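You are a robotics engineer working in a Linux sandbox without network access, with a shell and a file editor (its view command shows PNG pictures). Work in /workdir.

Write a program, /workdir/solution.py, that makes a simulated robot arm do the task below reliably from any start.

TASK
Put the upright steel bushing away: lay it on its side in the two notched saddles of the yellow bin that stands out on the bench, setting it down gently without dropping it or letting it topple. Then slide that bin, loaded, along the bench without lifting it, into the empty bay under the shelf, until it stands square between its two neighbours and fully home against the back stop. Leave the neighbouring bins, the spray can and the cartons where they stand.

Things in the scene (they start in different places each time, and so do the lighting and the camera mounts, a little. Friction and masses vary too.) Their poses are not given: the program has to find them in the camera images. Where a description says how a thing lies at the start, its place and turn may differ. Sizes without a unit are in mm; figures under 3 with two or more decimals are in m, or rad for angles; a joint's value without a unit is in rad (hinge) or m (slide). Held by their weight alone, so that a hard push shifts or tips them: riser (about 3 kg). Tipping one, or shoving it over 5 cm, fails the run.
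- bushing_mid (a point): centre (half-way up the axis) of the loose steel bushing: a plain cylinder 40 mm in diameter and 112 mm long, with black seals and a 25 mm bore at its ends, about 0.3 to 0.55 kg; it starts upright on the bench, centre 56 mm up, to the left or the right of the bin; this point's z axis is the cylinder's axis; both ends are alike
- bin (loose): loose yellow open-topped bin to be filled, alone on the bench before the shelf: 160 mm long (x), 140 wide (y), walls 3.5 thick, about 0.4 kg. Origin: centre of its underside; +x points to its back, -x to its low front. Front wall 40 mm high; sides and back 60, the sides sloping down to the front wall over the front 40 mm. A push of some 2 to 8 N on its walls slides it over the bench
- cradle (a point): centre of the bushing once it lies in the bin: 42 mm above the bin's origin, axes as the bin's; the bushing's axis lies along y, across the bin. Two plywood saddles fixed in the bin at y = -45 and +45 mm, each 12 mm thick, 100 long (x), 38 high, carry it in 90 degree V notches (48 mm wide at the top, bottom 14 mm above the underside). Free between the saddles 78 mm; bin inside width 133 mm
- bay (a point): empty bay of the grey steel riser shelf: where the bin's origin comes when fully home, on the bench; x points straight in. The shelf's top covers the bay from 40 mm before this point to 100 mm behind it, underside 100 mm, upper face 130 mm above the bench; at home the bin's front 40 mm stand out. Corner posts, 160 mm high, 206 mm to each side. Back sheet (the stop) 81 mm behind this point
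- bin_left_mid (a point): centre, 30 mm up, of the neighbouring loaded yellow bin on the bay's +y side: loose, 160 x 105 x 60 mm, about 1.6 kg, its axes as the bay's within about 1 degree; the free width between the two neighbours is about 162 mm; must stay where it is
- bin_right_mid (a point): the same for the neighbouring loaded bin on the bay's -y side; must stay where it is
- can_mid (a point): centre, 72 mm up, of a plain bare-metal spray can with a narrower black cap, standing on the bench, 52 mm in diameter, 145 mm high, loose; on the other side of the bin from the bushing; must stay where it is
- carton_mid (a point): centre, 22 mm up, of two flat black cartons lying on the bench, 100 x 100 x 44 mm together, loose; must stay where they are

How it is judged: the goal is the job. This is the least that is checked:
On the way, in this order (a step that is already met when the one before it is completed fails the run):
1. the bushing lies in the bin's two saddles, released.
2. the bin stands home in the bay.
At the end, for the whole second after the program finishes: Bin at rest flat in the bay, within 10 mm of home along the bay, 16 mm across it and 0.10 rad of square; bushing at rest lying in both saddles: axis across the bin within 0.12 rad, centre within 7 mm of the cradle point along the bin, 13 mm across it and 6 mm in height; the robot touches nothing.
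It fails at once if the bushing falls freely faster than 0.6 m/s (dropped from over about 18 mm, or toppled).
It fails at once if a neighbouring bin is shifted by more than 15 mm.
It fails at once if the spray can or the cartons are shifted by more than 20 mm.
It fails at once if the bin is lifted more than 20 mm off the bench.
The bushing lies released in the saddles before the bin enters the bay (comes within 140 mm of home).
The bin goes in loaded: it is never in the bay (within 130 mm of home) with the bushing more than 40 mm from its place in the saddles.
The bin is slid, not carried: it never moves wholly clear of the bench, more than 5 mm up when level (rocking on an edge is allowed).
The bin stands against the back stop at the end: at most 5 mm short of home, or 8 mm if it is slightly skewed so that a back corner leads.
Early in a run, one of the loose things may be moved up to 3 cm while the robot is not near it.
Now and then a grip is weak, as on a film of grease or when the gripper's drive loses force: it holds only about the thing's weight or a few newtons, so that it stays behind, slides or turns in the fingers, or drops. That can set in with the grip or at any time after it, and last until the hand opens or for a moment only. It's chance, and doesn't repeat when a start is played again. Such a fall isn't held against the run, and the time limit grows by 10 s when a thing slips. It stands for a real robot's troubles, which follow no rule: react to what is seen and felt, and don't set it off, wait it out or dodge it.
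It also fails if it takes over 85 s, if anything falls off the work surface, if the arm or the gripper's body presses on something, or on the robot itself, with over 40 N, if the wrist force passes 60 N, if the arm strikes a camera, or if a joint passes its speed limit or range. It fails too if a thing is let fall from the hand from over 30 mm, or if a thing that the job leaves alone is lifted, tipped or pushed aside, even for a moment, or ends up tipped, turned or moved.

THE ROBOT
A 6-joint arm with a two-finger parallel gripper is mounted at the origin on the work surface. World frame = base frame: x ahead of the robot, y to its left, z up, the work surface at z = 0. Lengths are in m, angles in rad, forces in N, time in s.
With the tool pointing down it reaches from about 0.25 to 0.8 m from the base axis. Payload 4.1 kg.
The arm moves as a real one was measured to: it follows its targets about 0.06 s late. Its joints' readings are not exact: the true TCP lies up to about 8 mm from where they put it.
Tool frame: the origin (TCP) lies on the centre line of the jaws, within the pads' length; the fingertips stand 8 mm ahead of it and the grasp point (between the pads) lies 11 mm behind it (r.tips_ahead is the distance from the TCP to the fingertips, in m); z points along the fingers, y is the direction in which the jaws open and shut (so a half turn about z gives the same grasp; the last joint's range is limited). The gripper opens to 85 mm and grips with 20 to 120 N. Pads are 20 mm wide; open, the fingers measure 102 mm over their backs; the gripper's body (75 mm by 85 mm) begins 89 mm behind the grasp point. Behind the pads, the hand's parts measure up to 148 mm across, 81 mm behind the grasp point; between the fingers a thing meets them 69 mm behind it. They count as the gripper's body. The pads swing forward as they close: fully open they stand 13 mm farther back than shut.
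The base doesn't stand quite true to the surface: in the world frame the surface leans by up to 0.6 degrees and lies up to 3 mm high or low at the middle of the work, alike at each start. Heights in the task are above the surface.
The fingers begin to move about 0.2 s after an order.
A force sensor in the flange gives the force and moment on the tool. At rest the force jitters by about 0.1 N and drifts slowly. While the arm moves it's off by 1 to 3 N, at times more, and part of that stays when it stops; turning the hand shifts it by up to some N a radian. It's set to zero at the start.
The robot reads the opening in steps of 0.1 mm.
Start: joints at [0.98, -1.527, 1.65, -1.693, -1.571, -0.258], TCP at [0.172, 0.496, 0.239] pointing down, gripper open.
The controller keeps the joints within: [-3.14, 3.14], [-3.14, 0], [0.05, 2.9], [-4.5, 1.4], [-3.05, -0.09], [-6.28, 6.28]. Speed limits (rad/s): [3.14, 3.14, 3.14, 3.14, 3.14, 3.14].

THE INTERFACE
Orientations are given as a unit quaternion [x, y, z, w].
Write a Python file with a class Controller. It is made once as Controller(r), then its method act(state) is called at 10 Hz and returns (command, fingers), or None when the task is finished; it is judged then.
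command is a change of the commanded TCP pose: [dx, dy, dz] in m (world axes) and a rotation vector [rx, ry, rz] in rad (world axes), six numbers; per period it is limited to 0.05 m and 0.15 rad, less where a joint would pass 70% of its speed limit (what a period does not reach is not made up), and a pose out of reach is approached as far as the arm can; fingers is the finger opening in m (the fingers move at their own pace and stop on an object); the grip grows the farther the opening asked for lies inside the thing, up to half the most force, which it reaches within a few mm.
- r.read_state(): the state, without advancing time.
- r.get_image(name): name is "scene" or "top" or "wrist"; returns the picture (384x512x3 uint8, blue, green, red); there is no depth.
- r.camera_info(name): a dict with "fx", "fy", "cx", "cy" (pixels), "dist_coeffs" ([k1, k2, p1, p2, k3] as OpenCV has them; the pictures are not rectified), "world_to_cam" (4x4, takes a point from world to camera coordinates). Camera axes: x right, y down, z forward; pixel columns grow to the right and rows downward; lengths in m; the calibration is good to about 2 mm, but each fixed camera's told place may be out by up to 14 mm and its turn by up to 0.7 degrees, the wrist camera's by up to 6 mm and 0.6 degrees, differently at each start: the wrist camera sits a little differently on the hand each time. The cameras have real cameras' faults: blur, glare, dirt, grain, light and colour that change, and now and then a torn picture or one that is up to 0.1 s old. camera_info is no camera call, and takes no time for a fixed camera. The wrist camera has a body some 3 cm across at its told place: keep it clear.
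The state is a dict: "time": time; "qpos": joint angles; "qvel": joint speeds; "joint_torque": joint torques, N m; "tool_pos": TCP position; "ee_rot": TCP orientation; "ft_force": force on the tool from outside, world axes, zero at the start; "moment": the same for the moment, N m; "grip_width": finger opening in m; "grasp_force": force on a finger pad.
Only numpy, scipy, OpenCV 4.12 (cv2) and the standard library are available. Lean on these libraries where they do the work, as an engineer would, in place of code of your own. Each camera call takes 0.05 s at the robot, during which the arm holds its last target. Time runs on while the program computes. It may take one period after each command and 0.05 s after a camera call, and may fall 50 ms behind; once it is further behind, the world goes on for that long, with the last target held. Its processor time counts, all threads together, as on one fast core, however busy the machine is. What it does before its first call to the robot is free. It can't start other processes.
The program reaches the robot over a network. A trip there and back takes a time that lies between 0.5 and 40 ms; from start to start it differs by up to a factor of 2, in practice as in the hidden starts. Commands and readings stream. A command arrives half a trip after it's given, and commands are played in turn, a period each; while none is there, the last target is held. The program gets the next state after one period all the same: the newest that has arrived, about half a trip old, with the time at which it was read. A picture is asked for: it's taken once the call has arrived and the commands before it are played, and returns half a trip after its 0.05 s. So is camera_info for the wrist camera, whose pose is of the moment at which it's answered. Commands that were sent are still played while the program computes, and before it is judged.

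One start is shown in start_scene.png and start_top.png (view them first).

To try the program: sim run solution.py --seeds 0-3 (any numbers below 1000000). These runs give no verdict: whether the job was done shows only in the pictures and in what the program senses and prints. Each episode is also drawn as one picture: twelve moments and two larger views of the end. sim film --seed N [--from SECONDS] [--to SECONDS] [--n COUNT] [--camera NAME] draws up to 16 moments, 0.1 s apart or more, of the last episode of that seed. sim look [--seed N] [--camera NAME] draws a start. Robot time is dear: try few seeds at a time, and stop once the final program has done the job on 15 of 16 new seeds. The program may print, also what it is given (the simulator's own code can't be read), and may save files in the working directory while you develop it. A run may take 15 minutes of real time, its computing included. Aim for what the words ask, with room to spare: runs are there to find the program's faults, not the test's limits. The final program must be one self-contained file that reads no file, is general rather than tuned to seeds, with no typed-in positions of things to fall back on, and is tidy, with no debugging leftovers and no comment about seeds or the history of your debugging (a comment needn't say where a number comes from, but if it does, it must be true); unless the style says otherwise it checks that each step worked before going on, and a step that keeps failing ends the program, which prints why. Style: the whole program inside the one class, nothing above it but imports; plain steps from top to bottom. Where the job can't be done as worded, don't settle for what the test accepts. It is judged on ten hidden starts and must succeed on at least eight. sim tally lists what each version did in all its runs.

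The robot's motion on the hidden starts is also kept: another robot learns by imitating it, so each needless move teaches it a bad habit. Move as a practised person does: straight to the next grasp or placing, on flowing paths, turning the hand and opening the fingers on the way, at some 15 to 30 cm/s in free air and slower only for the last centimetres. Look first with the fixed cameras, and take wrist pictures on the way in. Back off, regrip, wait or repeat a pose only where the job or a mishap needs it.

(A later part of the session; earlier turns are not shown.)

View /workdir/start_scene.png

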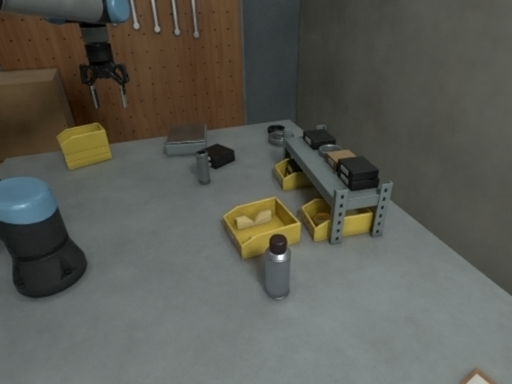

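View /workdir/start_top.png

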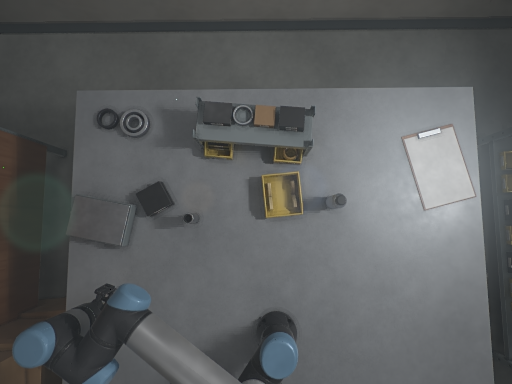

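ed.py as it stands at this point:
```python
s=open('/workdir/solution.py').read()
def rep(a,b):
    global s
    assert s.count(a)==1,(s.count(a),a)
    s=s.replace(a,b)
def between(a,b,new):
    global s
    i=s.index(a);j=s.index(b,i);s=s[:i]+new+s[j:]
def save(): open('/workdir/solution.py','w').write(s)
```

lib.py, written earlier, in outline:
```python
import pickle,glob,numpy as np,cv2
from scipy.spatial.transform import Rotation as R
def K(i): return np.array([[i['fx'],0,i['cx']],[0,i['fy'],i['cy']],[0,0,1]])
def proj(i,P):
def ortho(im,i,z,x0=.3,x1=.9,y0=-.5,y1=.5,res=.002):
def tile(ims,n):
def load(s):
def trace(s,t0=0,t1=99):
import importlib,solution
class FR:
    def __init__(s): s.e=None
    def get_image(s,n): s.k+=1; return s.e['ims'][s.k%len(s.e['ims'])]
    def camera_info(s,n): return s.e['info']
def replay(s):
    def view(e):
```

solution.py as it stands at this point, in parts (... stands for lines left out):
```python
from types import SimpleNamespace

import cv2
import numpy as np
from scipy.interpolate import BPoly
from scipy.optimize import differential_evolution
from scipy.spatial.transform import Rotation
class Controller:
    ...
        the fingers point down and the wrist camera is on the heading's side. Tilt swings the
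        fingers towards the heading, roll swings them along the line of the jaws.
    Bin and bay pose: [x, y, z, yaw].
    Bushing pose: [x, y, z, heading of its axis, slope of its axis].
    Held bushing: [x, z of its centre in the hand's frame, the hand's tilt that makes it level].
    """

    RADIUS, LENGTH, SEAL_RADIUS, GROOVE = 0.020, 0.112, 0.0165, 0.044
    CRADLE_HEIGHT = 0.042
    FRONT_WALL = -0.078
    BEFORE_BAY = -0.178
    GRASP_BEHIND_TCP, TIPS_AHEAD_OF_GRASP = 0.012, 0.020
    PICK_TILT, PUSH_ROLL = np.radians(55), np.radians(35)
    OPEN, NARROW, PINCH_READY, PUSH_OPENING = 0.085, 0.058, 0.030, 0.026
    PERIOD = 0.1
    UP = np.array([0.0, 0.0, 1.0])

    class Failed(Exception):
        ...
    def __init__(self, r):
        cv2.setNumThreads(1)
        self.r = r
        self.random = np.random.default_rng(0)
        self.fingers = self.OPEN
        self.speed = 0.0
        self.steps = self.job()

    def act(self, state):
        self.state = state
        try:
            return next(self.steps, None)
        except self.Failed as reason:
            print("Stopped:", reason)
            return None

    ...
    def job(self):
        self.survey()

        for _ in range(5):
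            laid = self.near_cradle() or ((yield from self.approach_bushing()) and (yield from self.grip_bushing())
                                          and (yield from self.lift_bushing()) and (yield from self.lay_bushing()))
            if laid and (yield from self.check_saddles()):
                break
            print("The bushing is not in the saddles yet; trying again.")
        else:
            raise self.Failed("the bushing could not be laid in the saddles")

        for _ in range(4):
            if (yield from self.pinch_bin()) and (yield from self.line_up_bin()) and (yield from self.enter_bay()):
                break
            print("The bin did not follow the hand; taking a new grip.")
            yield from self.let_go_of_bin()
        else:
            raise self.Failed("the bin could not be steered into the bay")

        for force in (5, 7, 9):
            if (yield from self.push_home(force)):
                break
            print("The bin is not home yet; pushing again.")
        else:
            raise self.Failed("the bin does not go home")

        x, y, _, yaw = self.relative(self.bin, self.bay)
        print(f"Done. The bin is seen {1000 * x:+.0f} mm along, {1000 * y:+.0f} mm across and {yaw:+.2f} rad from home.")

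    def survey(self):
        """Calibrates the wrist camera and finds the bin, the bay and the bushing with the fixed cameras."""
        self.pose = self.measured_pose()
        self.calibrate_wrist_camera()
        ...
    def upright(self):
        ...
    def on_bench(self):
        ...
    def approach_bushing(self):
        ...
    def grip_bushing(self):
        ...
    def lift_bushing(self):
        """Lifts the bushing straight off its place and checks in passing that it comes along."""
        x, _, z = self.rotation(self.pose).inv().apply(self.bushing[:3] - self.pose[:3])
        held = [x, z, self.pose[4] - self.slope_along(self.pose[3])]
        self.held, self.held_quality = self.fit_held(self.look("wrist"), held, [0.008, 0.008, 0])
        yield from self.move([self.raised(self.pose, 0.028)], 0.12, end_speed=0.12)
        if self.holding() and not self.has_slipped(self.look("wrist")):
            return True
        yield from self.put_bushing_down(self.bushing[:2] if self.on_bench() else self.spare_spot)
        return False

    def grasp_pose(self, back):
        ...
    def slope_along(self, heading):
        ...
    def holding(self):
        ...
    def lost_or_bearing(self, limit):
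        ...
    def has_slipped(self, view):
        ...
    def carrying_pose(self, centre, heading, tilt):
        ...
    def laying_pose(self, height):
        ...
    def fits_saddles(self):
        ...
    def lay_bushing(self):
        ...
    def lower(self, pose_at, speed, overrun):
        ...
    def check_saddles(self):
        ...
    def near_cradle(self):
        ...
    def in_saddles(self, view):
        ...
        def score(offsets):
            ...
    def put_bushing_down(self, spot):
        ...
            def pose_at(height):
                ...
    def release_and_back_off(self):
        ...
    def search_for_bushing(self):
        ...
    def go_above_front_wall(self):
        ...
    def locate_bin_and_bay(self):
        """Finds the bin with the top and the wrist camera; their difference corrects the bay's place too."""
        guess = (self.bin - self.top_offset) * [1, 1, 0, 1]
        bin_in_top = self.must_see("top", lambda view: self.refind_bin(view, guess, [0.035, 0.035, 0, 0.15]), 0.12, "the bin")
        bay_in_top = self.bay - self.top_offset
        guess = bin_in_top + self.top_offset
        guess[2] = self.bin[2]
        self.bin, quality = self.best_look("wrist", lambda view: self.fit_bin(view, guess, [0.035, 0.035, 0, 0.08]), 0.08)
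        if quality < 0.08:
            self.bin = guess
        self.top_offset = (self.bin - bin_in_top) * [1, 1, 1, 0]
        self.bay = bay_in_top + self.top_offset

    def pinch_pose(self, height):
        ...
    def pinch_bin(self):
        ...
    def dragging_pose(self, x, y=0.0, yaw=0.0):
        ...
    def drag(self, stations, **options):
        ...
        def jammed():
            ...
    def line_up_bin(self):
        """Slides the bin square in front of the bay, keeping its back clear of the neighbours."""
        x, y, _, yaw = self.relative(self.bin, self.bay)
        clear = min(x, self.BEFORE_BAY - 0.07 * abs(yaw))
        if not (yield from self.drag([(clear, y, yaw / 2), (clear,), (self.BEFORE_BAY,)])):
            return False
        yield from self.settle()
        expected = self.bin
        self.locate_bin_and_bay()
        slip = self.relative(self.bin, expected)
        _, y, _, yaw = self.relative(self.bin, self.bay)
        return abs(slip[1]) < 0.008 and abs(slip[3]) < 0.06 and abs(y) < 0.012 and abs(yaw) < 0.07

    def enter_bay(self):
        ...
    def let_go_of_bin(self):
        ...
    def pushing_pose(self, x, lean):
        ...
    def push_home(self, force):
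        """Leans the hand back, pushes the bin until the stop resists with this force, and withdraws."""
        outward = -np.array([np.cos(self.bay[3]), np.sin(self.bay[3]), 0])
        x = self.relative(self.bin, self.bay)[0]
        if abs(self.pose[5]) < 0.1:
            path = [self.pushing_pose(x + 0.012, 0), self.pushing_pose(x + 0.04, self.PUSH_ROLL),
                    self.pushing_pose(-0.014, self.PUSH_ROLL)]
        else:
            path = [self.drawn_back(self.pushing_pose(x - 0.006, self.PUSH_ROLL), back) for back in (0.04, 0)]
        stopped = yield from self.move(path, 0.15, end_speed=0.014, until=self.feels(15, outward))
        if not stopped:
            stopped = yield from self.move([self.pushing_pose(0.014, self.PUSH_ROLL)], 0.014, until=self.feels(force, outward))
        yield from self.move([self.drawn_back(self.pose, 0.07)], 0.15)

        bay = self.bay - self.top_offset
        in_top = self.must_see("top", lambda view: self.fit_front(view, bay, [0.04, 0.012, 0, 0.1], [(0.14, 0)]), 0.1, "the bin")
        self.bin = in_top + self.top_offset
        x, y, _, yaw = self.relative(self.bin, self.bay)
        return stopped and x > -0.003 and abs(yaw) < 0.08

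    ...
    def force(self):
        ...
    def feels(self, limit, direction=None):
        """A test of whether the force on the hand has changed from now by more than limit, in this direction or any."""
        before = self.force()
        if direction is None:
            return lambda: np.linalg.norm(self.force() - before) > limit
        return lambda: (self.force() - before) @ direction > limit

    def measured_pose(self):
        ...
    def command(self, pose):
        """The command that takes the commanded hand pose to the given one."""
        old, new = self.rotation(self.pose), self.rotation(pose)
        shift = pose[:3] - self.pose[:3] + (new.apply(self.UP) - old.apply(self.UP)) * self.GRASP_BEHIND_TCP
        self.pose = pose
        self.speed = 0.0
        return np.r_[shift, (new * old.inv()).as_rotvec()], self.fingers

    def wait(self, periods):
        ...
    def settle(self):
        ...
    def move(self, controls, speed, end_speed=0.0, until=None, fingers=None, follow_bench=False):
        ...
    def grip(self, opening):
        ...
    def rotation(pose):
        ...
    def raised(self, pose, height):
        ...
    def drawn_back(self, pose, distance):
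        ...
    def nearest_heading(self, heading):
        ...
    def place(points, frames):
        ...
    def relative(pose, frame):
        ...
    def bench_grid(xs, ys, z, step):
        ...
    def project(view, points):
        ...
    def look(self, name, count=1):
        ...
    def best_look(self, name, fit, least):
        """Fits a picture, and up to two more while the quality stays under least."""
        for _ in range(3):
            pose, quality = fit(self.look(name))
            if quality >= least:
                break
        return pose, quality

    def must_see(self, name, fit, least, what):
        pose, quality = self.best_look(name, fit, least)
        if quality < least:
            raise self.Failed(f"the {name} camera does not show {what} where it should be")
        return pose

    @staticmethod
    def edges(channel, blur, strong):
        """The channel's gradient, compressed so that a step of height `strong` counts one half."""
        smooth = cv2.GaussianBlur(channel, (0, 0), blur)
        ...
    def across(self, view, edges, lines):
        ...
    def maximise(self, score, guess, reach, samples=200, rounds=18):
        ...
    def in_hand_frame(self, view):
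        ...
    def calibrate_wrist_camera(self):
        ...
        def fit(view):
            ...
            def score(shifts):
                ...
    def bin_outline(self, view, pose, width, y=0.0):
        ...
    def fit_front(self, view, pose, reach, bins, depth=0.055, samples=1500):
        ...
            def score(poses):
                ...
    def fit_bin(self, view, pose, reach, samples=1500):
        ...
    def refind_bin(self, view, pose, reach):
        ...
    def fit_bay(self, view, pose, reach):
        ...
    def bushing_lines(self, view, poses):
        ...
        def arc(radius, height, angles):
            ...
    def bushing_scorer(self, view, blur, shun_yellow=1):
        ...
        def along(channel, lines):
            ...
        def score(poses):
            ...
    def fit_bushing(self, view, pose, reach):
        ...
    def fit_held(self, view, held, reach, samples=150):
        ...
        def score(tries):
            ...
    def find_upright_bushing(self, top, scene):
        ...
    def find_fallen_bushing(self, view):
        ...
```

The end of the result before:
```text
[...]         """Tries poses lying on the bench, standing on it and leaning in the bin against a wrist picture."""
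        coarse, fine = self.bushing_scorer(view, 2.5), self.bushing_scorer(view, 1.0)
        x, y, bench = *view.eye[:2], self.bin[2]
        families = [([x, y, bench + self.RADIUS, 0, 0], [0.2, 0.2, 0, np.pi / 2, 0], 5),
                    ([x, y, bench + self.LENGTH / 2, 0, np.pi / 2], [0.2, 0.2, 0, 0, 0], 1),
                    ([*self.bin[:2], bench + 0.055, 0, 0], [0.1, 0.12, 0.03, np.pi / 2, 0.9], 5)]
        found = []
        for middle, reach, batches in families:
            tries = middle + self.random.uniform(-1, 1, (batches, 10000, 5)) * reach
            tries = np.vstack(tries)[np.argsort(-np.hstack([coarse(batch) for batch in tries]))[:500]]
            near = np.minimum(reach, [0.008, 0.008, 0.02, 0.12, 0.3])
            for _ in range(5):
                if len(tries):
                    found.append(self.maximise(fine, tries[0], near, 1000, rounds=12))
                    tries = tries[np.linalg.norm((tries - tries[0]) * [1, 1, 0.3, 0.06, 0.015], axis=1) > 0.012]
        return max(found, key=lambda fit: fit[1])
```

```bash
cd /workdir; python3 - <<'E'
from ed import *
rep('if self.holding() and not self.has_slipped(self.look("wrist")):','if self.holding() and not self.has_slipped(self.look("wrist")) and self.state["grasp_force"] > 25:')
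rep("checks in passing that it comes along.","checks in passing that it comes along, firmly held.")
rep('''    def must_see(self, name, fit, least, what):
        pose, quality = self.best_look(name, fit, least)
        if quality < least:
            raise self.Failed(f"the {name} camera does not show {what} where it should be")
''','''    def bin_from_top(self, fit):
        pose, quality = self.best_look("top", fit, 0.1)
        if quality < 0.1:
            raise self.Failed("the top camera does not show the bin where it should be")
''')
rep('self.must_see("top", lambda view: self.refind_bin(view, guess, [0.035, 0.035, 0, 0.15]), 0.12, "the bin")','self.bin_from_top(lambda view: self.refind_bin(view, guess, [0.035, 0.035, 0, 0.15]))')
rep('self.must_see("top", lambda view: self.fit_front(view, bay, [0.04, 0.012, 0, 0.1], [(0.14, 0)]), 0.1, "the bin")','self.bin_from_top(lambda view: self.fit_front(view, bay, [0.04, 0.012, 0, 0.1], [(0.14, 0)]))')
rep("        x, y, _, yaw = self.relative(self.bin, self.bay)\n        return stopped","        x, _, _, yaw = self.relative(self.bin, self.bay)\n        return stopped")
rep('''    RADIUS, LENGTH, SEAL_RADIUS, GROOVE = 0.020, 0.112, 0.0165, 0.044
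    CRADLE_HEIGHT = 0.042
    FRONT_WALL = -0.078
    BEFORE_BAY = -0.178
''','''    RADIUS, LENGTH = 0.020, 0.112
    SEAL_RADIUS, GROOVE = 0.0165, 0.044  # the black end seal; the two dark grooves' distance from the middle
    CRADLE_HEIGHT = 0.042
    FRONT_WALL = -0.078  # x in the bin's frame
    BEFORE_BAY = -0.178  # x in the bay's frame at which the bin's back is 18 mm short of the neighbours
''')
save()
E
python3 -c "
from lib import *
for s in [0,2,3,4,5,6,7,12,13,14,15,17,18,19,20,22]:
    L=load(s);T=[v for k,v in L if k=='img' and v['name']=='top'];bay=[v[1][3] for k,v in L if k=='log' and v[1][0]=='survey'][0]
    o=[]
    for x0,x1,y0,y1,z in((0,.11,-.2,.2,.16),(-.095,-.03,.085,.2,.04),(-.095,-.03,-.2,-.085,.04)):
        X,Y=np.meshgrid(np.arange(x0,x1,.001),np.arange(y0,y1,.001),indexing='ij')
        p=proj(T[0]['info'],solution.Controller.place(np.c_[X.ravel(),Y.ravel(),np.full(X.size,z)],bay)[0]).reshape(*X.shape,2).astype('f4')
        a,b=[cv2.remap(t['ims'][0].mean(2).astype('f4'),p,None,2) for t in (T[0],T[-1])]
        M=cv2.findTransformECC(a,b,np.eye(2,3,dtype='f4'),cv2.MOTION_TRANSLATION)[1];o.append(M[::-1,2].round(1))
    print(s,'shelf,left,right shift mm',*o)
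"; sim run solution.py --seeds 200-207
```

```text
0 shelf,left,right shift mm [ 1.1 -0.2] [0.1 0. ] [-1.4 -0.4]
2 shelf,left,right shift mm [ 0.2 -0.1] [0.1 0.1] [-0.  0.]
3 shelf,left,right shift mm [0. 0.] [ 0. -0.] [-0.  0.]
4 shelf,left,right shift mm [-0. -0.] [-0.  0.] [-0. -0.]
5 shelf,left,right shift mm [-0. -0.] [-0.  0.] [-0. -0.]
6 shelf,left,right shift mm [-0.  0.] [-0.  0.] [-0. -0.]
7 shelf,left,right shift mm [ 1.3 -0.1] [-0.   0.1] [0.1 0.1]
12 shelf,left,right shift mm [ 1.2 -0.2] [0.1 0. ] [0.2 0. ]
13 shelf,left,right shift mm [ 1.1 -0. ] [0.2 0. ] [-0.1 -0.3]
14 shelf,left,right shift mm [ 0.6 -0.1] [0.1 0.2] [0.1 0.1]
15 shelf,left,right shift mm [ 0.7 -0.2] [0.1 0.1] [0.1 0.1]
17 shelf,left,right shift mm [ 0.1 -0.1] [ 0. -0.] [-1.1 -0.2]
18 shelf,left,right shift mm [ 0.3 -0.2] [ 0.3 -0.5] [0.2 0.2]
19 shelf,left,right shift mm [ 4.4 -0.2] [0.1 0.2] [ 0.2 -0.1]
20 shelf,left,right shift mm [ 0. -0.] [-0.1  0.4] [-0.3 -0. ]
22 shelf,left,right shift mm [ 1.2 -0.3] [0.2 0.3] [-0.7  0.2]
seed 200: ran (19.11 s, 0.37 s of it while the program computed)
  peaks (forces smoothed over 0.04 s; joint_speed as a share of its limit): {'wrist_N': 11.31, 'joint_speed': 0.4}
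  printed:
    Done. The bin is seen +4 mm along, -1 mm across and -0.01 rad from home.
seed 201: ran (19.06 s, 0.47 s of it while the program computed)
  peaks (forces smoothed over 0.04 s; joint_speed as a share of its limit): {'wrist_N': 14.95, 'joint_speed': 0.48}
  printed:
    Done. The bin is seen +3 mm along, -1 mm across and -0.01 rad from home.
seed 202: ran (19.92 s, 0.43 s of it while the program computed)
  peaks (forces smoothed over 0.04 s; joint_speed as a share of its limit): {'wrist_N': 13.3, 'joint_speed': 0.62}
  printed:
    Done. The bin is seen +4 mm along, +0 mm across and -0.00 rad from home.
seed 203: ran (18.89 s, 0.56 s of it while the program computed)
  peaks (forces smoothed over 0.04 s; joint_speed as a share of its limit): {'wrist_N': 12.88, 'joint_speed': 0.44}
  printed:
    Done. The bin is seen +3 mm along, -1 mm across and -0.03 rad from home.
seed 204: ran (18.97 s, 0.42 s of it while the program computed)
  peaks (forces smoothed over 0.04 s; joint_speed as a share of its limit): {'wrist_N': 12.36, 'joint_speed': 0.42}
  printed:
    Done. The bin is seen +5 mm along, +1 mm across and +0.02 rad from home.
seed 205: ran (18.9 s, 0.46 s of it while the program computed)
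  peaks (forces smoothed over 0.04 s; joint_speed as a share of its limit): {'wrist_N': 8.06, 'joint_speed': 0.49}
  printed:
    Done. The bin is seen +5 mm along, +2 mm across and +0.04 rad from home.
seed 206: ran (18.67 s, 0.58 s of it while the program computed)
  peaks (forces smoothed over 0.04 s; joint_speed as a share of its limit): {'wrist_N': 12.11, 'joint_speed': 0.6}
  printed:
    Done. The bin is seen +4 mm along, -2 mm across and -0.05 rad from home.
seed 207: ran (18.77 s, 0.7 s of it while the program computed)
  peaks (forces smoothed over 0.04 s; joint_speed as a share of its limit): {'wrist_N': 9.07, 'joint_speed': 0.42}
  printed:
    Done. The bin is seen +4 mm along, +2 mm across and +0.01 rad from home.
seed 200 drawn, picture: /workdir/pics/film_105_200.png
seed 201 drawn, picture: /workdir/pics/film_105_201.png
seed 202 drawn, picture: /workdir/pics/film_105_202.png
seed 203 drawn, picture: /workdir/pics/film_105_203.png
seed 204 drawn, picture: /workdir/pics/film_105_204.png
seed 205 drawn, picture: /workdir/pics/film_105_205.png
seed 206 drawn, picture: /workdir/pics/film_105_206.png
seed 207 drawn, picture: /workdir/pics/film_105_207.png
8 run
```

```bash
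cd /workdir; python3 -c "
from lib import *
trace(19,20.2,21.6)
for s in [12,13,14,15,16,17,18,19,20,22]:
    L=load(s);t=[v[0] for k,v in L if k=='log' and v[1][0]=='home'][0];S=[v for k,v in L if k=='st' and t-1.75<v['time']<t+.05]
    print(s,np.round([-v['ft_force'][0] for v in S],1))
cv2.imwrite('m.png',tile([cv2.imread(f'pics/film_105_{s}.png')[675:,:][::1,::1] for s in range(200,208)],2)[::1,::1])
im=cv2.imread('m.png');cv2.imwrite('m.png',cv2.resize(im,None,fx=.8,fy=.8,interpolation=3))"
```

View /workdir/m.png

```text
20.23 [ 0.6172  0.1417  0.0483  1.4901  0.     -0.5599] [-14.3   1.3  -0.7] [-1.3  1.2  1.7] [0.09 1.14 0.  ] 26 26.0 1
20.33 [ 0.6288  0.1408  0.0485  1.4899  0.     -0.5992] [-17.7   1.6  -0.6] [-2.5  1.9  1.4] [0.1  1.27 0.01] 26 26.0 1
20.43 [ 0.6366  0.1402  0.0486  1.4899  0.     -0.6098] [-15.1   1.3  -0.4] [-2.9  0.4  1.9] [0.09 1.29 0.02] 26 26.0 1
20.53 [ 0.6402  0.1399  0.0486  1.4899  0.     -0.6109] [-8.7  0.7 -0.4] [-2.3  1.   0.4] [0.1  1.2  0.02] 26 26.0 1
20.63 [ 0.6416  0.1398  0.0486  1.4899  0.     -0.6109] [-3.7  0.3 -0.2] [-3.3  0.8  0.8] [0.1 1.3 0. ] 26 26.0 1
20.73 [ 0.643   0.1396  0.0486  1.4899  0.     -0.6109] [-2.4  0.2 -0.2] [-2.5 -0.2 -0.2] [0.1  1.35 0.  ] 26 26.0 1
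20.83 [ 0.6444  0.1395  0.0486  1.4899  0.     -0.6109] [-2.4  0.2 -0.1] [-2.4  0.7  0.5] [0.1  1.38 0.  ] 26 26.0 1
20.93 [ 0.6458  0.1394  0.0486  1.4899  0.     -0.6109] [-2.4  0.2 -0.1] [-2.1  0.3  0.5] [0.09 1.38 0.01] 26 26.0 1
21.03 [ 0.6472  0.1393  0.0486  1.4899  0.     -0.6109] [-2.4  0.3 -0.2] [-6.3  1.7  2.2] [0.48 2.05 0.21] 26 26.0 3
21.13 [ 0.6486  0.1392  0.0486  1.4899  0.     -0.6109] [-2.5  0.6 -0.2] [-6.1  3.1  2.8] [0.74 2.07 0.36] 26 26.0 3
21.23 [ 0.65    0.1391  0.0486  1.4899  0.     -0.6109] [-2.6  0.5 -0.1] [-7.6  2.   2.9] [0.36 2.21 0.1 ] 26 26.0 3
21.33 [ 0.6514  0.139   0.0486  1.4899  0.     -0.6109] [-2.5  0.4 -0.2] [-8.1  0.7  3.3] [0.24 2.33 0.03] 26 26.0 4
--- home
21.43 [ 0.6497  0.1391  0.0509  1.4899  0.     -0.6109] [ 0.5  0.1 -2.5] [-8.3  0.6  3.6] [ 0.18  2.34 -0.01] 26 26.0 4
21.53 [ 0.6449  0.1395  0.0579  1.4899  0.     -0.6109] [ 5.6 -0.3 -8.7] [-0.8  0.  -1.3] [ 0.08  1.15 -0.  ] 26 26.0 0
12 [ 4.7  4.7  3.1  3.4  2.6  3.3  4.5  3.4  3.4  3.6  1.8  2.7  1.9  2.4  2.7  2.4  4.6 10.2]
13 [-1.1 -1.3 -2.9 -1.9  0.3 -2.1 -1.2  0.1 -1.4 -0.4 -0.  -0.3 -0.6 -0.1 -0.6 -0.5  3.4  7.7]
14 [2.6 2.8 2.5 2.1 2.4 1.9 1.4 1.2 0.6 1.1 1.9 1.8 2.  2.1 2.  1.9 1.8 8.7]
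15 [5.6 3.6 4.2 4.  3.9 4.2 3.1 3.9 4.  4.8 3.7 3.  2.9 3.3 3.6 3.8 3.  9.4]
16 [2.5 4.3 3.1 3.2 1.9 2.2 2.7 2.5 3.1 2.8 3.4 2.6 2.5 2.7 2.9 2.5 2.7 9.9]
17 [ 6.2  4.5  5.   4.8  3.7  2.7  4.5  3.8  4.7  4.6  2.4  2.3  2.7  3.2  3.1  3.3  2.8 11.5]
18 [3.9 3.6 3.5 5.2 2.5 2.3 3.  1.9 2.2 1.6 3.5 2.1 3.1 1.  1.3 0.8 1.5 9.6]
19 [1.1 1.7 2.8 2.8 1.5 1.3 2.5 2.9 2.3 3.3 2.5 2.4 2.1 6.3 6.1 7.6 8.1 8.3]
20 [-1.1 -0.5  0.4 -1.5 -0.2 -0.1  0.5 -0.7 -0.3  0.2 -0.2  0.3  0.5 -0.1  0.3  0.6 -0.   5. ]
22 [ 0.5  1.7  0.2  2.3  0.4  0.7  0.3  0.2  0.4  0.4 -0.1 -0.   0.2 -0.2 -0.1  0.2  1.7  7.6]
```

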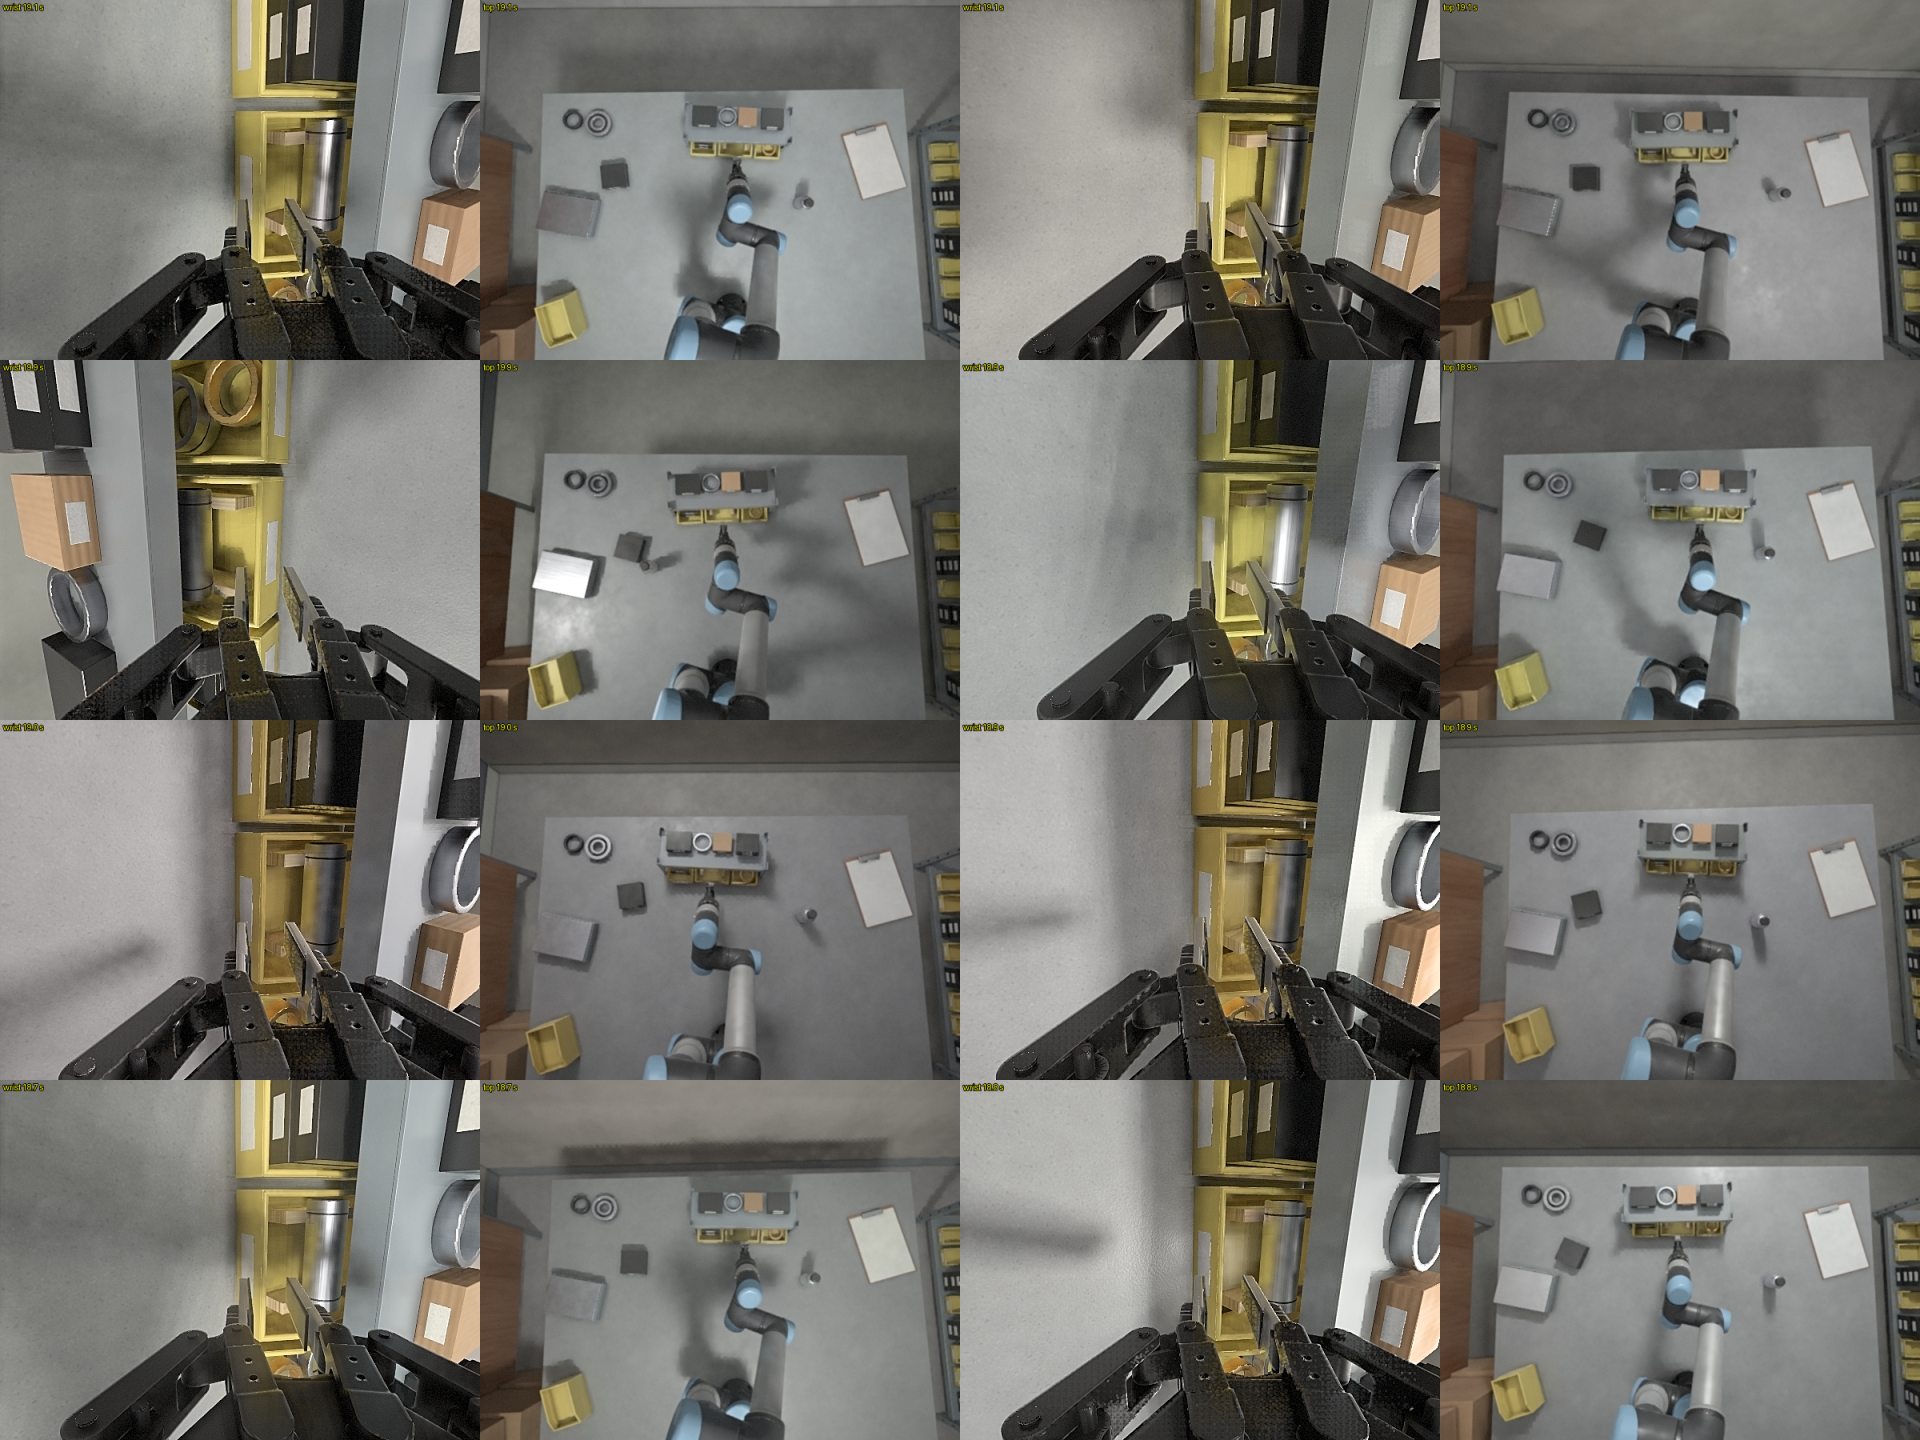

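```bash
cd /workdir; python3 - <<'E'
from ed import *
rep("from types import","from collections import deque\nfrom types import")
rep("        self.speed = 0.0\n        self.steps","        self.speed = 0.0\n        self.recent_forces = deque(maxlen=3)\n        self.steps")
rep("        self.state = state\n","        self.state = state\n        self.recent_forces.append(self.force())\n")
rep("        before = self.force()\n","        before = np.mean(self.recent_forces, axis=0)\n")
rep("for force in (5, 7, 9):","for force in (3, 5, 7):")
rep("self.pushing_pose(0.014, self.PUSH_ROLL)], 0.014,","self.pushing_pose(0.011, self.PUSH_ROLL)], 0.013,")
rep("end_speed=0.014, until=self.feels(15","end_speed=0.013, until=self.feels(15")
rep("return stopped and x > -0.003 and abs(yaw) < 0.08","return x > (-0.002 if stopped else 0.008) and abs(yaw) < 0.08")
rep('''"""Leans the hand back, pushes the bin until the stop resists with this force, and withdraws."""''','''"""Leans the hand back, pushes the bin until the stop adds this force, withdraws and looks.

        A few newtons more would slide the shelf, so a bin seen well past home is at the stop too.
        """''')
save()
E
sim run solution.py --seeds 300-315
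```

```text
seed 300: ran (20.2 s, 0.78 s of it while the program computed)
  peaks (forces smoothed over 0.04 s; joint_speed as a share of its limit): {'wrist_N': 18.29, 'joint_speed': 0.7}
  printed:
    Done. The bin is seen +2 mm along, +3 mm across and +0.04 rad from home.
seed 301: ran (19.83 s, 0.46 s of it while the program computed)
  peaks (forces smoothed over 0.04 s; joint_speed as a share of its limit): {'wrist_N': 12.24, 'joint_speed': 0.7}
  printed:
    Done. The bin is seen +3 mm along, -0 mm across and -0.01 rad from home.
seed 302: ran (19.74 s, 0.56 s of it while the program computed)
  peaks (forces smoothed over 0.04 s; joint_speed as a share of its limit): {'wrist_N': 7.83, 'joint_speed': 0.65}
  printed:
    Done. The bin is seen +3 mm along, -3 mm across and -0.04 rad from home.
seed 303: ran (18.8 s, 0.65 s of it while the program computed)
  peaks (forces smoothed over 0.04 s; joint_speed as a share of its limit): {'wrist_N': 10.78, 'joint_speed': 0.43}
  printed:
    Done. The bin is seen +2 mm along, -2 mm across and -0.01 rad from home.
seed 304: ran (18.57 s, 0.43 s of it while the program computed)
  peaks (forces smoothed over 0.04 s; joint_speed as a share of its limit): {'wrist_N': 11.93, 'joint_speed': 0.54}
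  printed:
    Done. The bin is seen +5 mm along, -3 mm across and -0.03 rad from home.
seed 305: ran (20.21 s, 0.57 s of it while the program computed)
  peaks (forces smoothed over 0.04 s; joint_speed as a share of its limit): {'wrist_N': 11.17, 'joint_speed': 0.67}
  printed:
    Done. The bin is seen +4 mm along, -1 mm across and -0.02 rad from home.
seed 306: ran (20.3 s, 0.67 s of it while the program computed)
  peaks (forces smoothed over 0.04 s; joint_speed as a share of its limit): {'wrist_N': 12.63, 'joint_speed': 0.7}
  printed:
    Done. The bin is seen +2 mm along, +0 mm across and +0.01 rad from home.
seed 307: ran (20.87 s, 0.7 s of it while the program computed)
  peaks (forces smoothed over 0.04 s; joint_speed as a share of its limit): {'wrist_N': 9.97, 'joint_speed': 0.62}
  printed:
    Done. The bin is seen +3 mm along, +1 mm across and -0.00 rad from home.
seed 308: ran (18.53 s, 0.57 s of it while the program computed)
  peaks (forces smoothed over 0.04 s; joint_speed as a share of its limit): {'wrist_N': 9.21, 'joint_speed': 0.64}
  printed:
    Done. The bin is seen +5 mm along, -1 mm across and -0.00 rad from home.
seed 309: ran (20.47 s, 0.6 s of it while the program computed)
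  peaks (forces smoothed over 0.04 s; joint_speed as a share of its limit): {'wrist_N': 17.78, 'joint_speed': 0.61}
  printed:
    Done. The bin is seen +3 mm along, +0 mm across and +0.01 rad from home.
seed 310: ran (19.88 s, 0.56 s of it while the program computed)
  peaks (forces smoothed over 0.04 s; joint_speed as a share of its limit): {'wrist_N': 12.47, 'joint_speed': 0.7}
  printed:
    Done. The bin is seen +3 mm along, -1 mm across and -0.01 rad from home.
seed 311: ran (18.62 s, 0.66 s of it while the program computed)
  peaks (forces smoothed over 0.04 s; joint_speed as a share of its limit): {'wrist_N': 10.82, 'joint_speed': 0.42}
  printed:
    Done. The bin is seen +3 mm along, +1 mm across and +0.01 rad from home.
seed 312: ran (18.87 s, 0.64 s of it while the program computed)
  peaks (forces smoothed over 0.04 s; joint_speed as a share of its limit): {'wrist_N': 8.81, 'joint_speed': 0.7}
  printed:
    Done. The bin is seen +3 mm along, -5 mm across and -0.04 rad from home.
seed 313: ran (20.27 s, 0.5 s of it while the program computed)
  peaks (forces smoothed over 0.04 s; joint_speed as a share of its limit): {'wrist_N': 10.56, 'joint_speed': 0.58}
  printed:
    Done. The bin is seen +3 mm along, +2 mm across and +0.02 rad from home.
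seed 314: ran (21.12 s, 0.72 s of it while the program computed)
  peaks (forces smoothed over 0.04 s; joint_speed as a share of its limit): {'wrist_N': 10.49, 'joint_speed': 0.61}
  printed:
    Done. The bin is seen +2 mm along, +2 mm across and +0.01 rad from home.
seed 315: ran (20.27 s, 0.57 s of it while the program computed)
  peaks (forces smoothed over 0.04 s; joint_speed as a share of its limit): {'wrist_N': 10.33, 'joint_speed': 0.58}
  printed:
    Done. The bin is seen +3 mm along, -4 mm across and -0.02 rad from home.
seed 300 drawn, picture: /workdir/pics/film_121_300.png
seed 301 drawn, picture: /workdir/pics/film_121_301.png
seed 302 drawn, picture: /workdir/pics/film_121_302.png
seed 303 drawn, picture: /workdir/pics/film_121_303.png
seed 304 drawn, picture: /workdir/pics/film_121_304.png
seed 305 drawn, picture: /workdir/pics/film_121_305.png
seed 306 drawn, picture: /workdir/pics/film_121_306.png
seed 307 drawn, picture: /workdir/pics/film_121_307.png
seed 308 drawn, picture: /workdir/pics/film_121_308.png
seed 309 drawn, picture: /workdir/pics/film_121_309.png
seed 310 drawn, picture: /workdir/pics/film_121_310.png
seed 311 drawn, picture: /workdir/pics/film_121_311.png
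seed 312 drawn, picture: /workdir/pics/film_121_312.png
seed 313 drawn, picture: /workdir/pics/film_121_313.png
seed 314 drawn, picture: /workdir/pics/film_121_314.png
seed 315 drawn, picture: /workdir/pics/film_121_315.png
16 run
```

```bash
cd /workdir; python3 -c "
from lib import *
ims=[]
for s in range(300,316):
    im=cv2.imread(f'pics/film_121_{s}.png');ims.append(np.hstack([im[675:1075,0:600:1][::1][:, :][:,:][:400,:],im[745:1005,690:1090].repeat(1,0)[:400].copy().__class__ and cv2.resize(im[745:1005,690:1090],(615,400))]))
cv2.imwrite('m.png',cv2.resize(tile(ims,3),None,fx=.55,fy=.55,interpolation=3))
for s in [2,4,13,14,16,20,21,22]:
    L=load(s);t=[v[0] for k,v in L if k=='log' and v[1][0]=='bushing'][0];S=[v for k,v in L if k=='st' and v['time']<t-.05]
    q=np.abs([v['qvel'] for v in S]);print(s,q.max(0),S[q.max(1).argmax()]['cmd'],(S[-1]['meas']-S[-1]['cmd'])*1e3)
"; sim film --seed 301 --from 1 --to 20 --n 16; sim tally | tail -5
```

View /workdir/m.png

```text
2 [0.7064 0.9503 0.6968 0.8616 0.6363 0.512 ] [ 0.5101 -0.1383  0.1652 -1.1248  0.9176  0.    ] [-0.0621 -0.0372 -0.1661  0.4635 -0.2093 -0.7091]
4 [1.1054 0.7383 0.7102 0.7753 1.0209 1.166 ] [0.3637 0.3812 0.2316 1.4006 0.5958 0.    ] [-0.0699 -0.0004 -0.1239 -0.5643 -0.0239  0.7344]
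13 [0.8606 1.0707 0.7316 1.0031 0.6642 0.5565] [ 0.4441 -0.2234  0.1766 -1.2809  0.8929  0.    ] [-0.0694 -0.0211 -0.1619  0.4354 -0.216  -0.6909]
14 [0.6119 0.991  0.721  0.8765 0.6759 0.54  ] [ 0.4716 -0.0429  0.1671 -0.9731  0.9139  0.    ] [-0.0633 -0.0428 -0.1498  0.4781 -0.2153 -0.7316]
16 [1.0659 1.0382 0.6973 1.2306 0.5796 0.5286] [ 0.4562 -0.1578  0.2092 -0.592   0.7758  0.    ] [-0.0466 -0.0116 -0.1978  0.1753 -0.4002 -0.3057]
20 [0.6922 1.031  0.7396 0.9052 0.6454 0.518 ] [ 0.4574 -0.1316  0.1694 -1.1541  0.9153  0.    ] [-0.0653 -0.0314 -0.1415  0.4413 -0.1992 -0.6894]
21 [0.6944 1.0641 0.7459 0.9271 0.6459 0.5195] [ 0.4405 -0.1382  0.1695 -1.182   0.9151  0.    ] [-0.0747 -0.0293 -0.143   0.4621 -0.2011 -0.7219]
22 [0.6699 1.0045 0.7318 0.8834 0.6425 0.5115] [ 0.4626 -0.1164  0.1687 -1.1238  0.9167  0.    ] [-0.0591 -0.0341 -0.141   0.4219 -0.1949 -0.6732]
picture: /workdir/pics/part_0_301.png
version 10, dev.py: 4 runs, on seeds 3-6; peak wrist force 7 N, highest fall 0 mm, largest shift of a thing to be left alone 0 mm
version 11, dev.py: 4 runs, on seeds 16-19; peak wrist force 13 N, highest fall 70 mm, largest shift of a thing to be left alone 0 mm
version 12, dev.py: 4 runs, on seeds 16,20-22; peak wrist force 59 N, highest fall 539 mm, largest shift of a thing to be left alone 0 mm
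version 13, solution.py: 8 runs, on seeds 200-207; peak wrist force 15 N, highest fall 0 mm, largest shift of a thing to be left alone 0 mm
version 14, solution.py as it stands: 16 runs, on seeds 300-315; peak wrist force 18 N, highest fall 1 mm, largest shift of a thing to be left alone 0 mm
```

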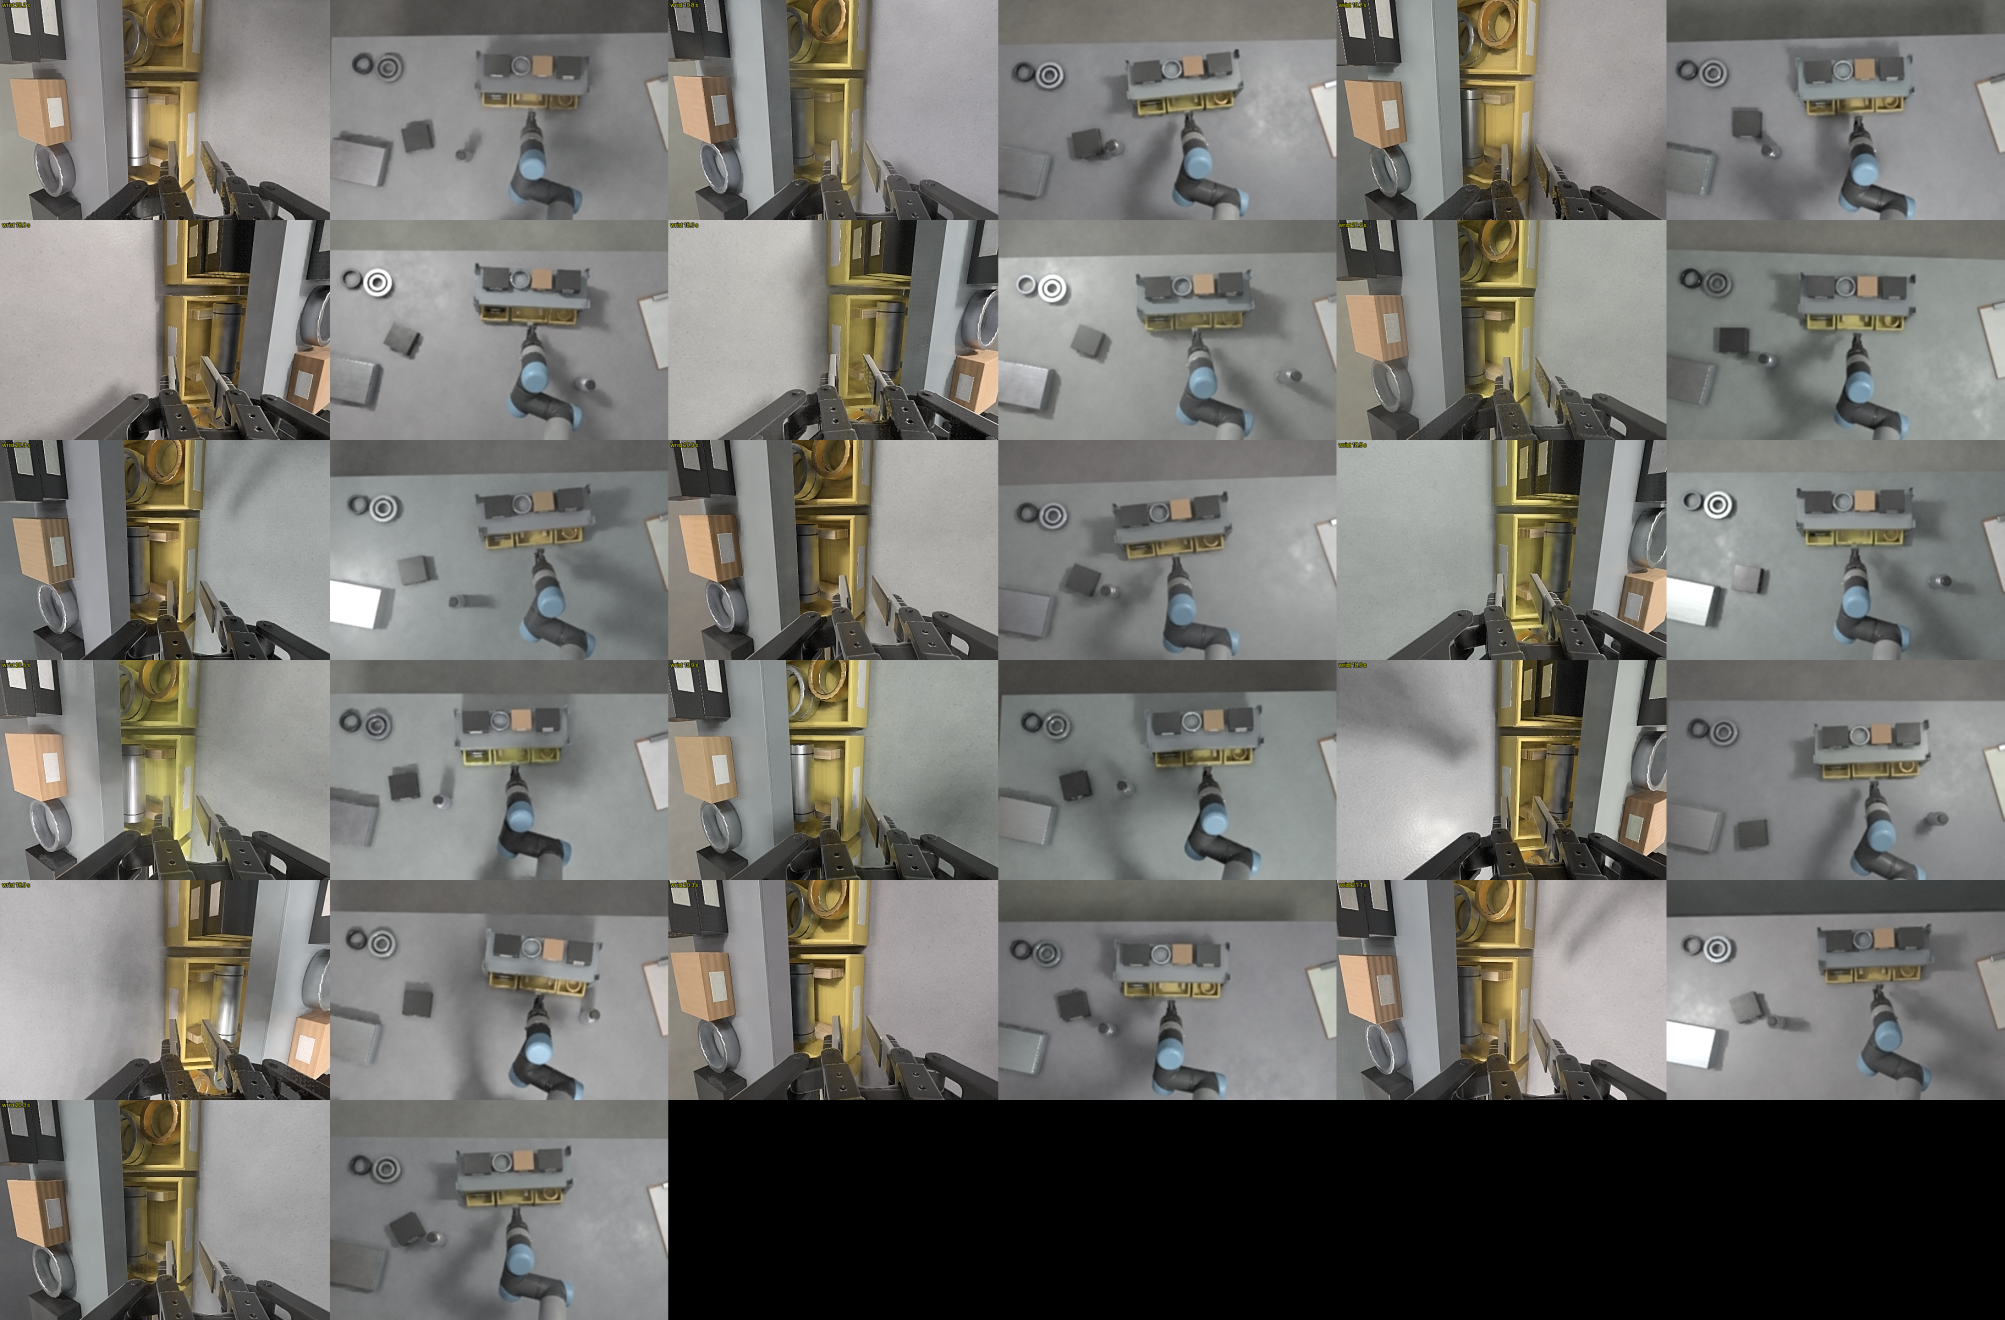

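View /workdir/pics/part_0_301.png

```bash
cd /workdir && python3 -m py_compile solution.py && wc -l solution.py && grep -n "^[^ ]" solution.py && grep -n -i "seed\|debug\|open(\|imwrite" solution.py; sim tally | tail -30
```

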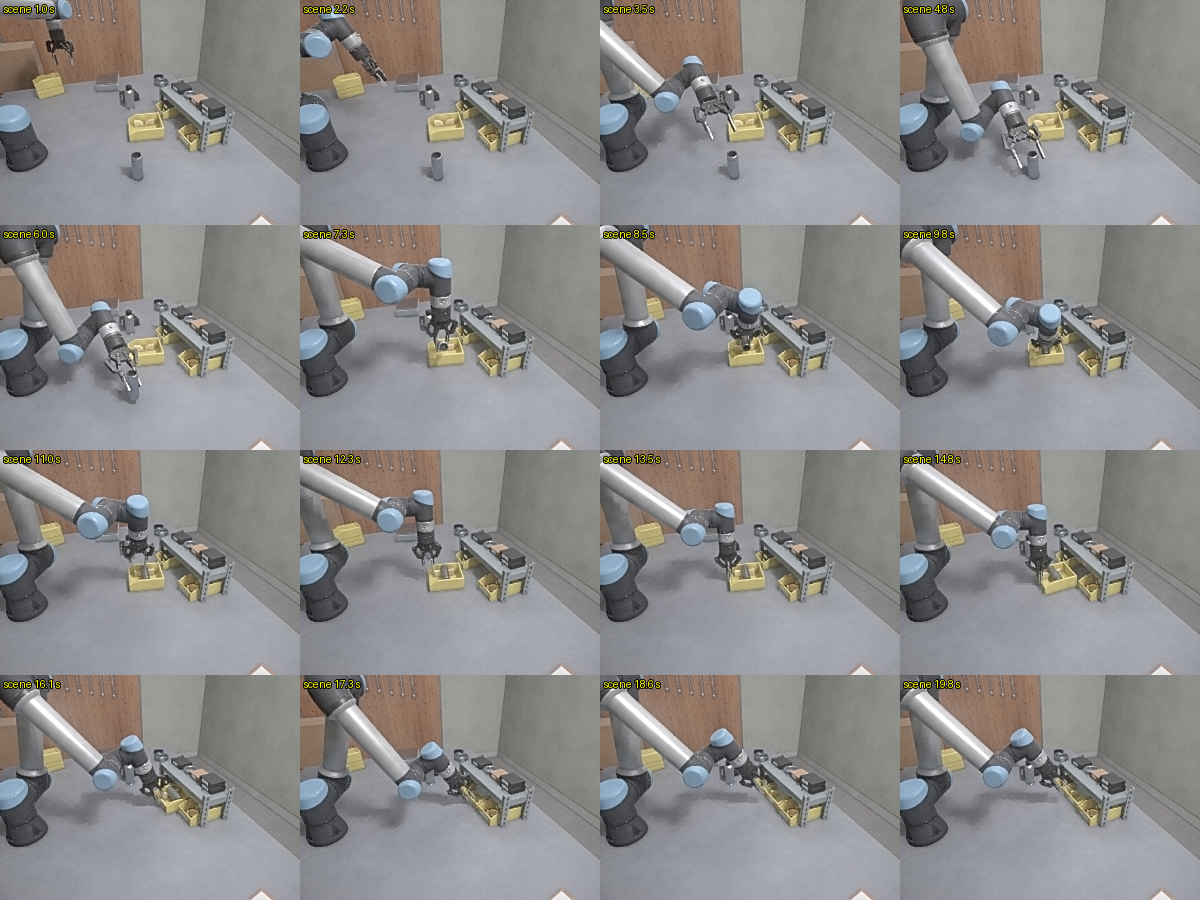

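```text
778 solution.py
1:from collections import deque
2:from types import SimpleNamespace
4:import cv2
5:import numpy as np
6:from scipy.interpolate import BPoly
7:from scipy.optimize import differential_evolution
8:from scipy.spatial.transform import Rotation
11:class Controller:
versions 1-2: 57 runs
version 3, dev.py: 2 runs, on seeds 0-1; peak wrist force 51 N, highest fall 15 mm, largest shift of a thing to be left alone 0 mm
version 4, dev.py: 2 runs, on seeds 0-1; peak wrist force 10 N, highest fall 13 mm, largest shift of a thing to be left alone 0 mm
version 5, dev.py: 8 runs, on seeds 0-7; peak wrist force 42 N, highest fall 0 mm, largest shift of a thing to be left alone 0 mm
version 6, dev.py: 4 runs, on seeds 8-11; peak wrist force 0 N, highest fall 0 mm, largest shift of a thing to be left alone 0 mm
version 7, dev.py: 4 runs, on seeds 8-11; peak wrist force 8 N, highest fall 68 mm, largest shift of a thing to be left alone 0 mm
version 8, dev.py: 4 runs, on seeds 12-15; peak wrist force 7 N, highest fall 122 mm, largest shift of a thing to be left alone 0 mm
version 9, dev.py: 4 runs, on seeds 12-15; peak wrist force 46 N, highest fall 106 mm, largest shift of a thing to be left alone 0 mm
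version 10, dev.py: 4 runs, on seeds 3-6; peak wrist force 7 N, highest fall 0 mm, largest shift of a thing to be left alone 0 mm
version 11, dev.py: 4 runs, on seeds 16-19; peak wrist force 13 N, highest fall 70 mm, largest shift of a thing to be left alone 0 mm
version 12, dev.py: 4 runs, on seeds 16,20-22; peak wrist force 59 N, highest fall 539 mm, largest shift of a thing to be left alone 0 mm
version 13, solution.py: 8 runs, on seeds 200-207; peak wrist force 15 N, highest fall 0 mm, largest shift of a thing to be left alone 0 mm
version 14, solution.py as it stands: 16 runs, on seeds 300-315; peak wrist force 18 N, highest fall 1 mm, largest shift of a thing to be left alone 0 mm
```

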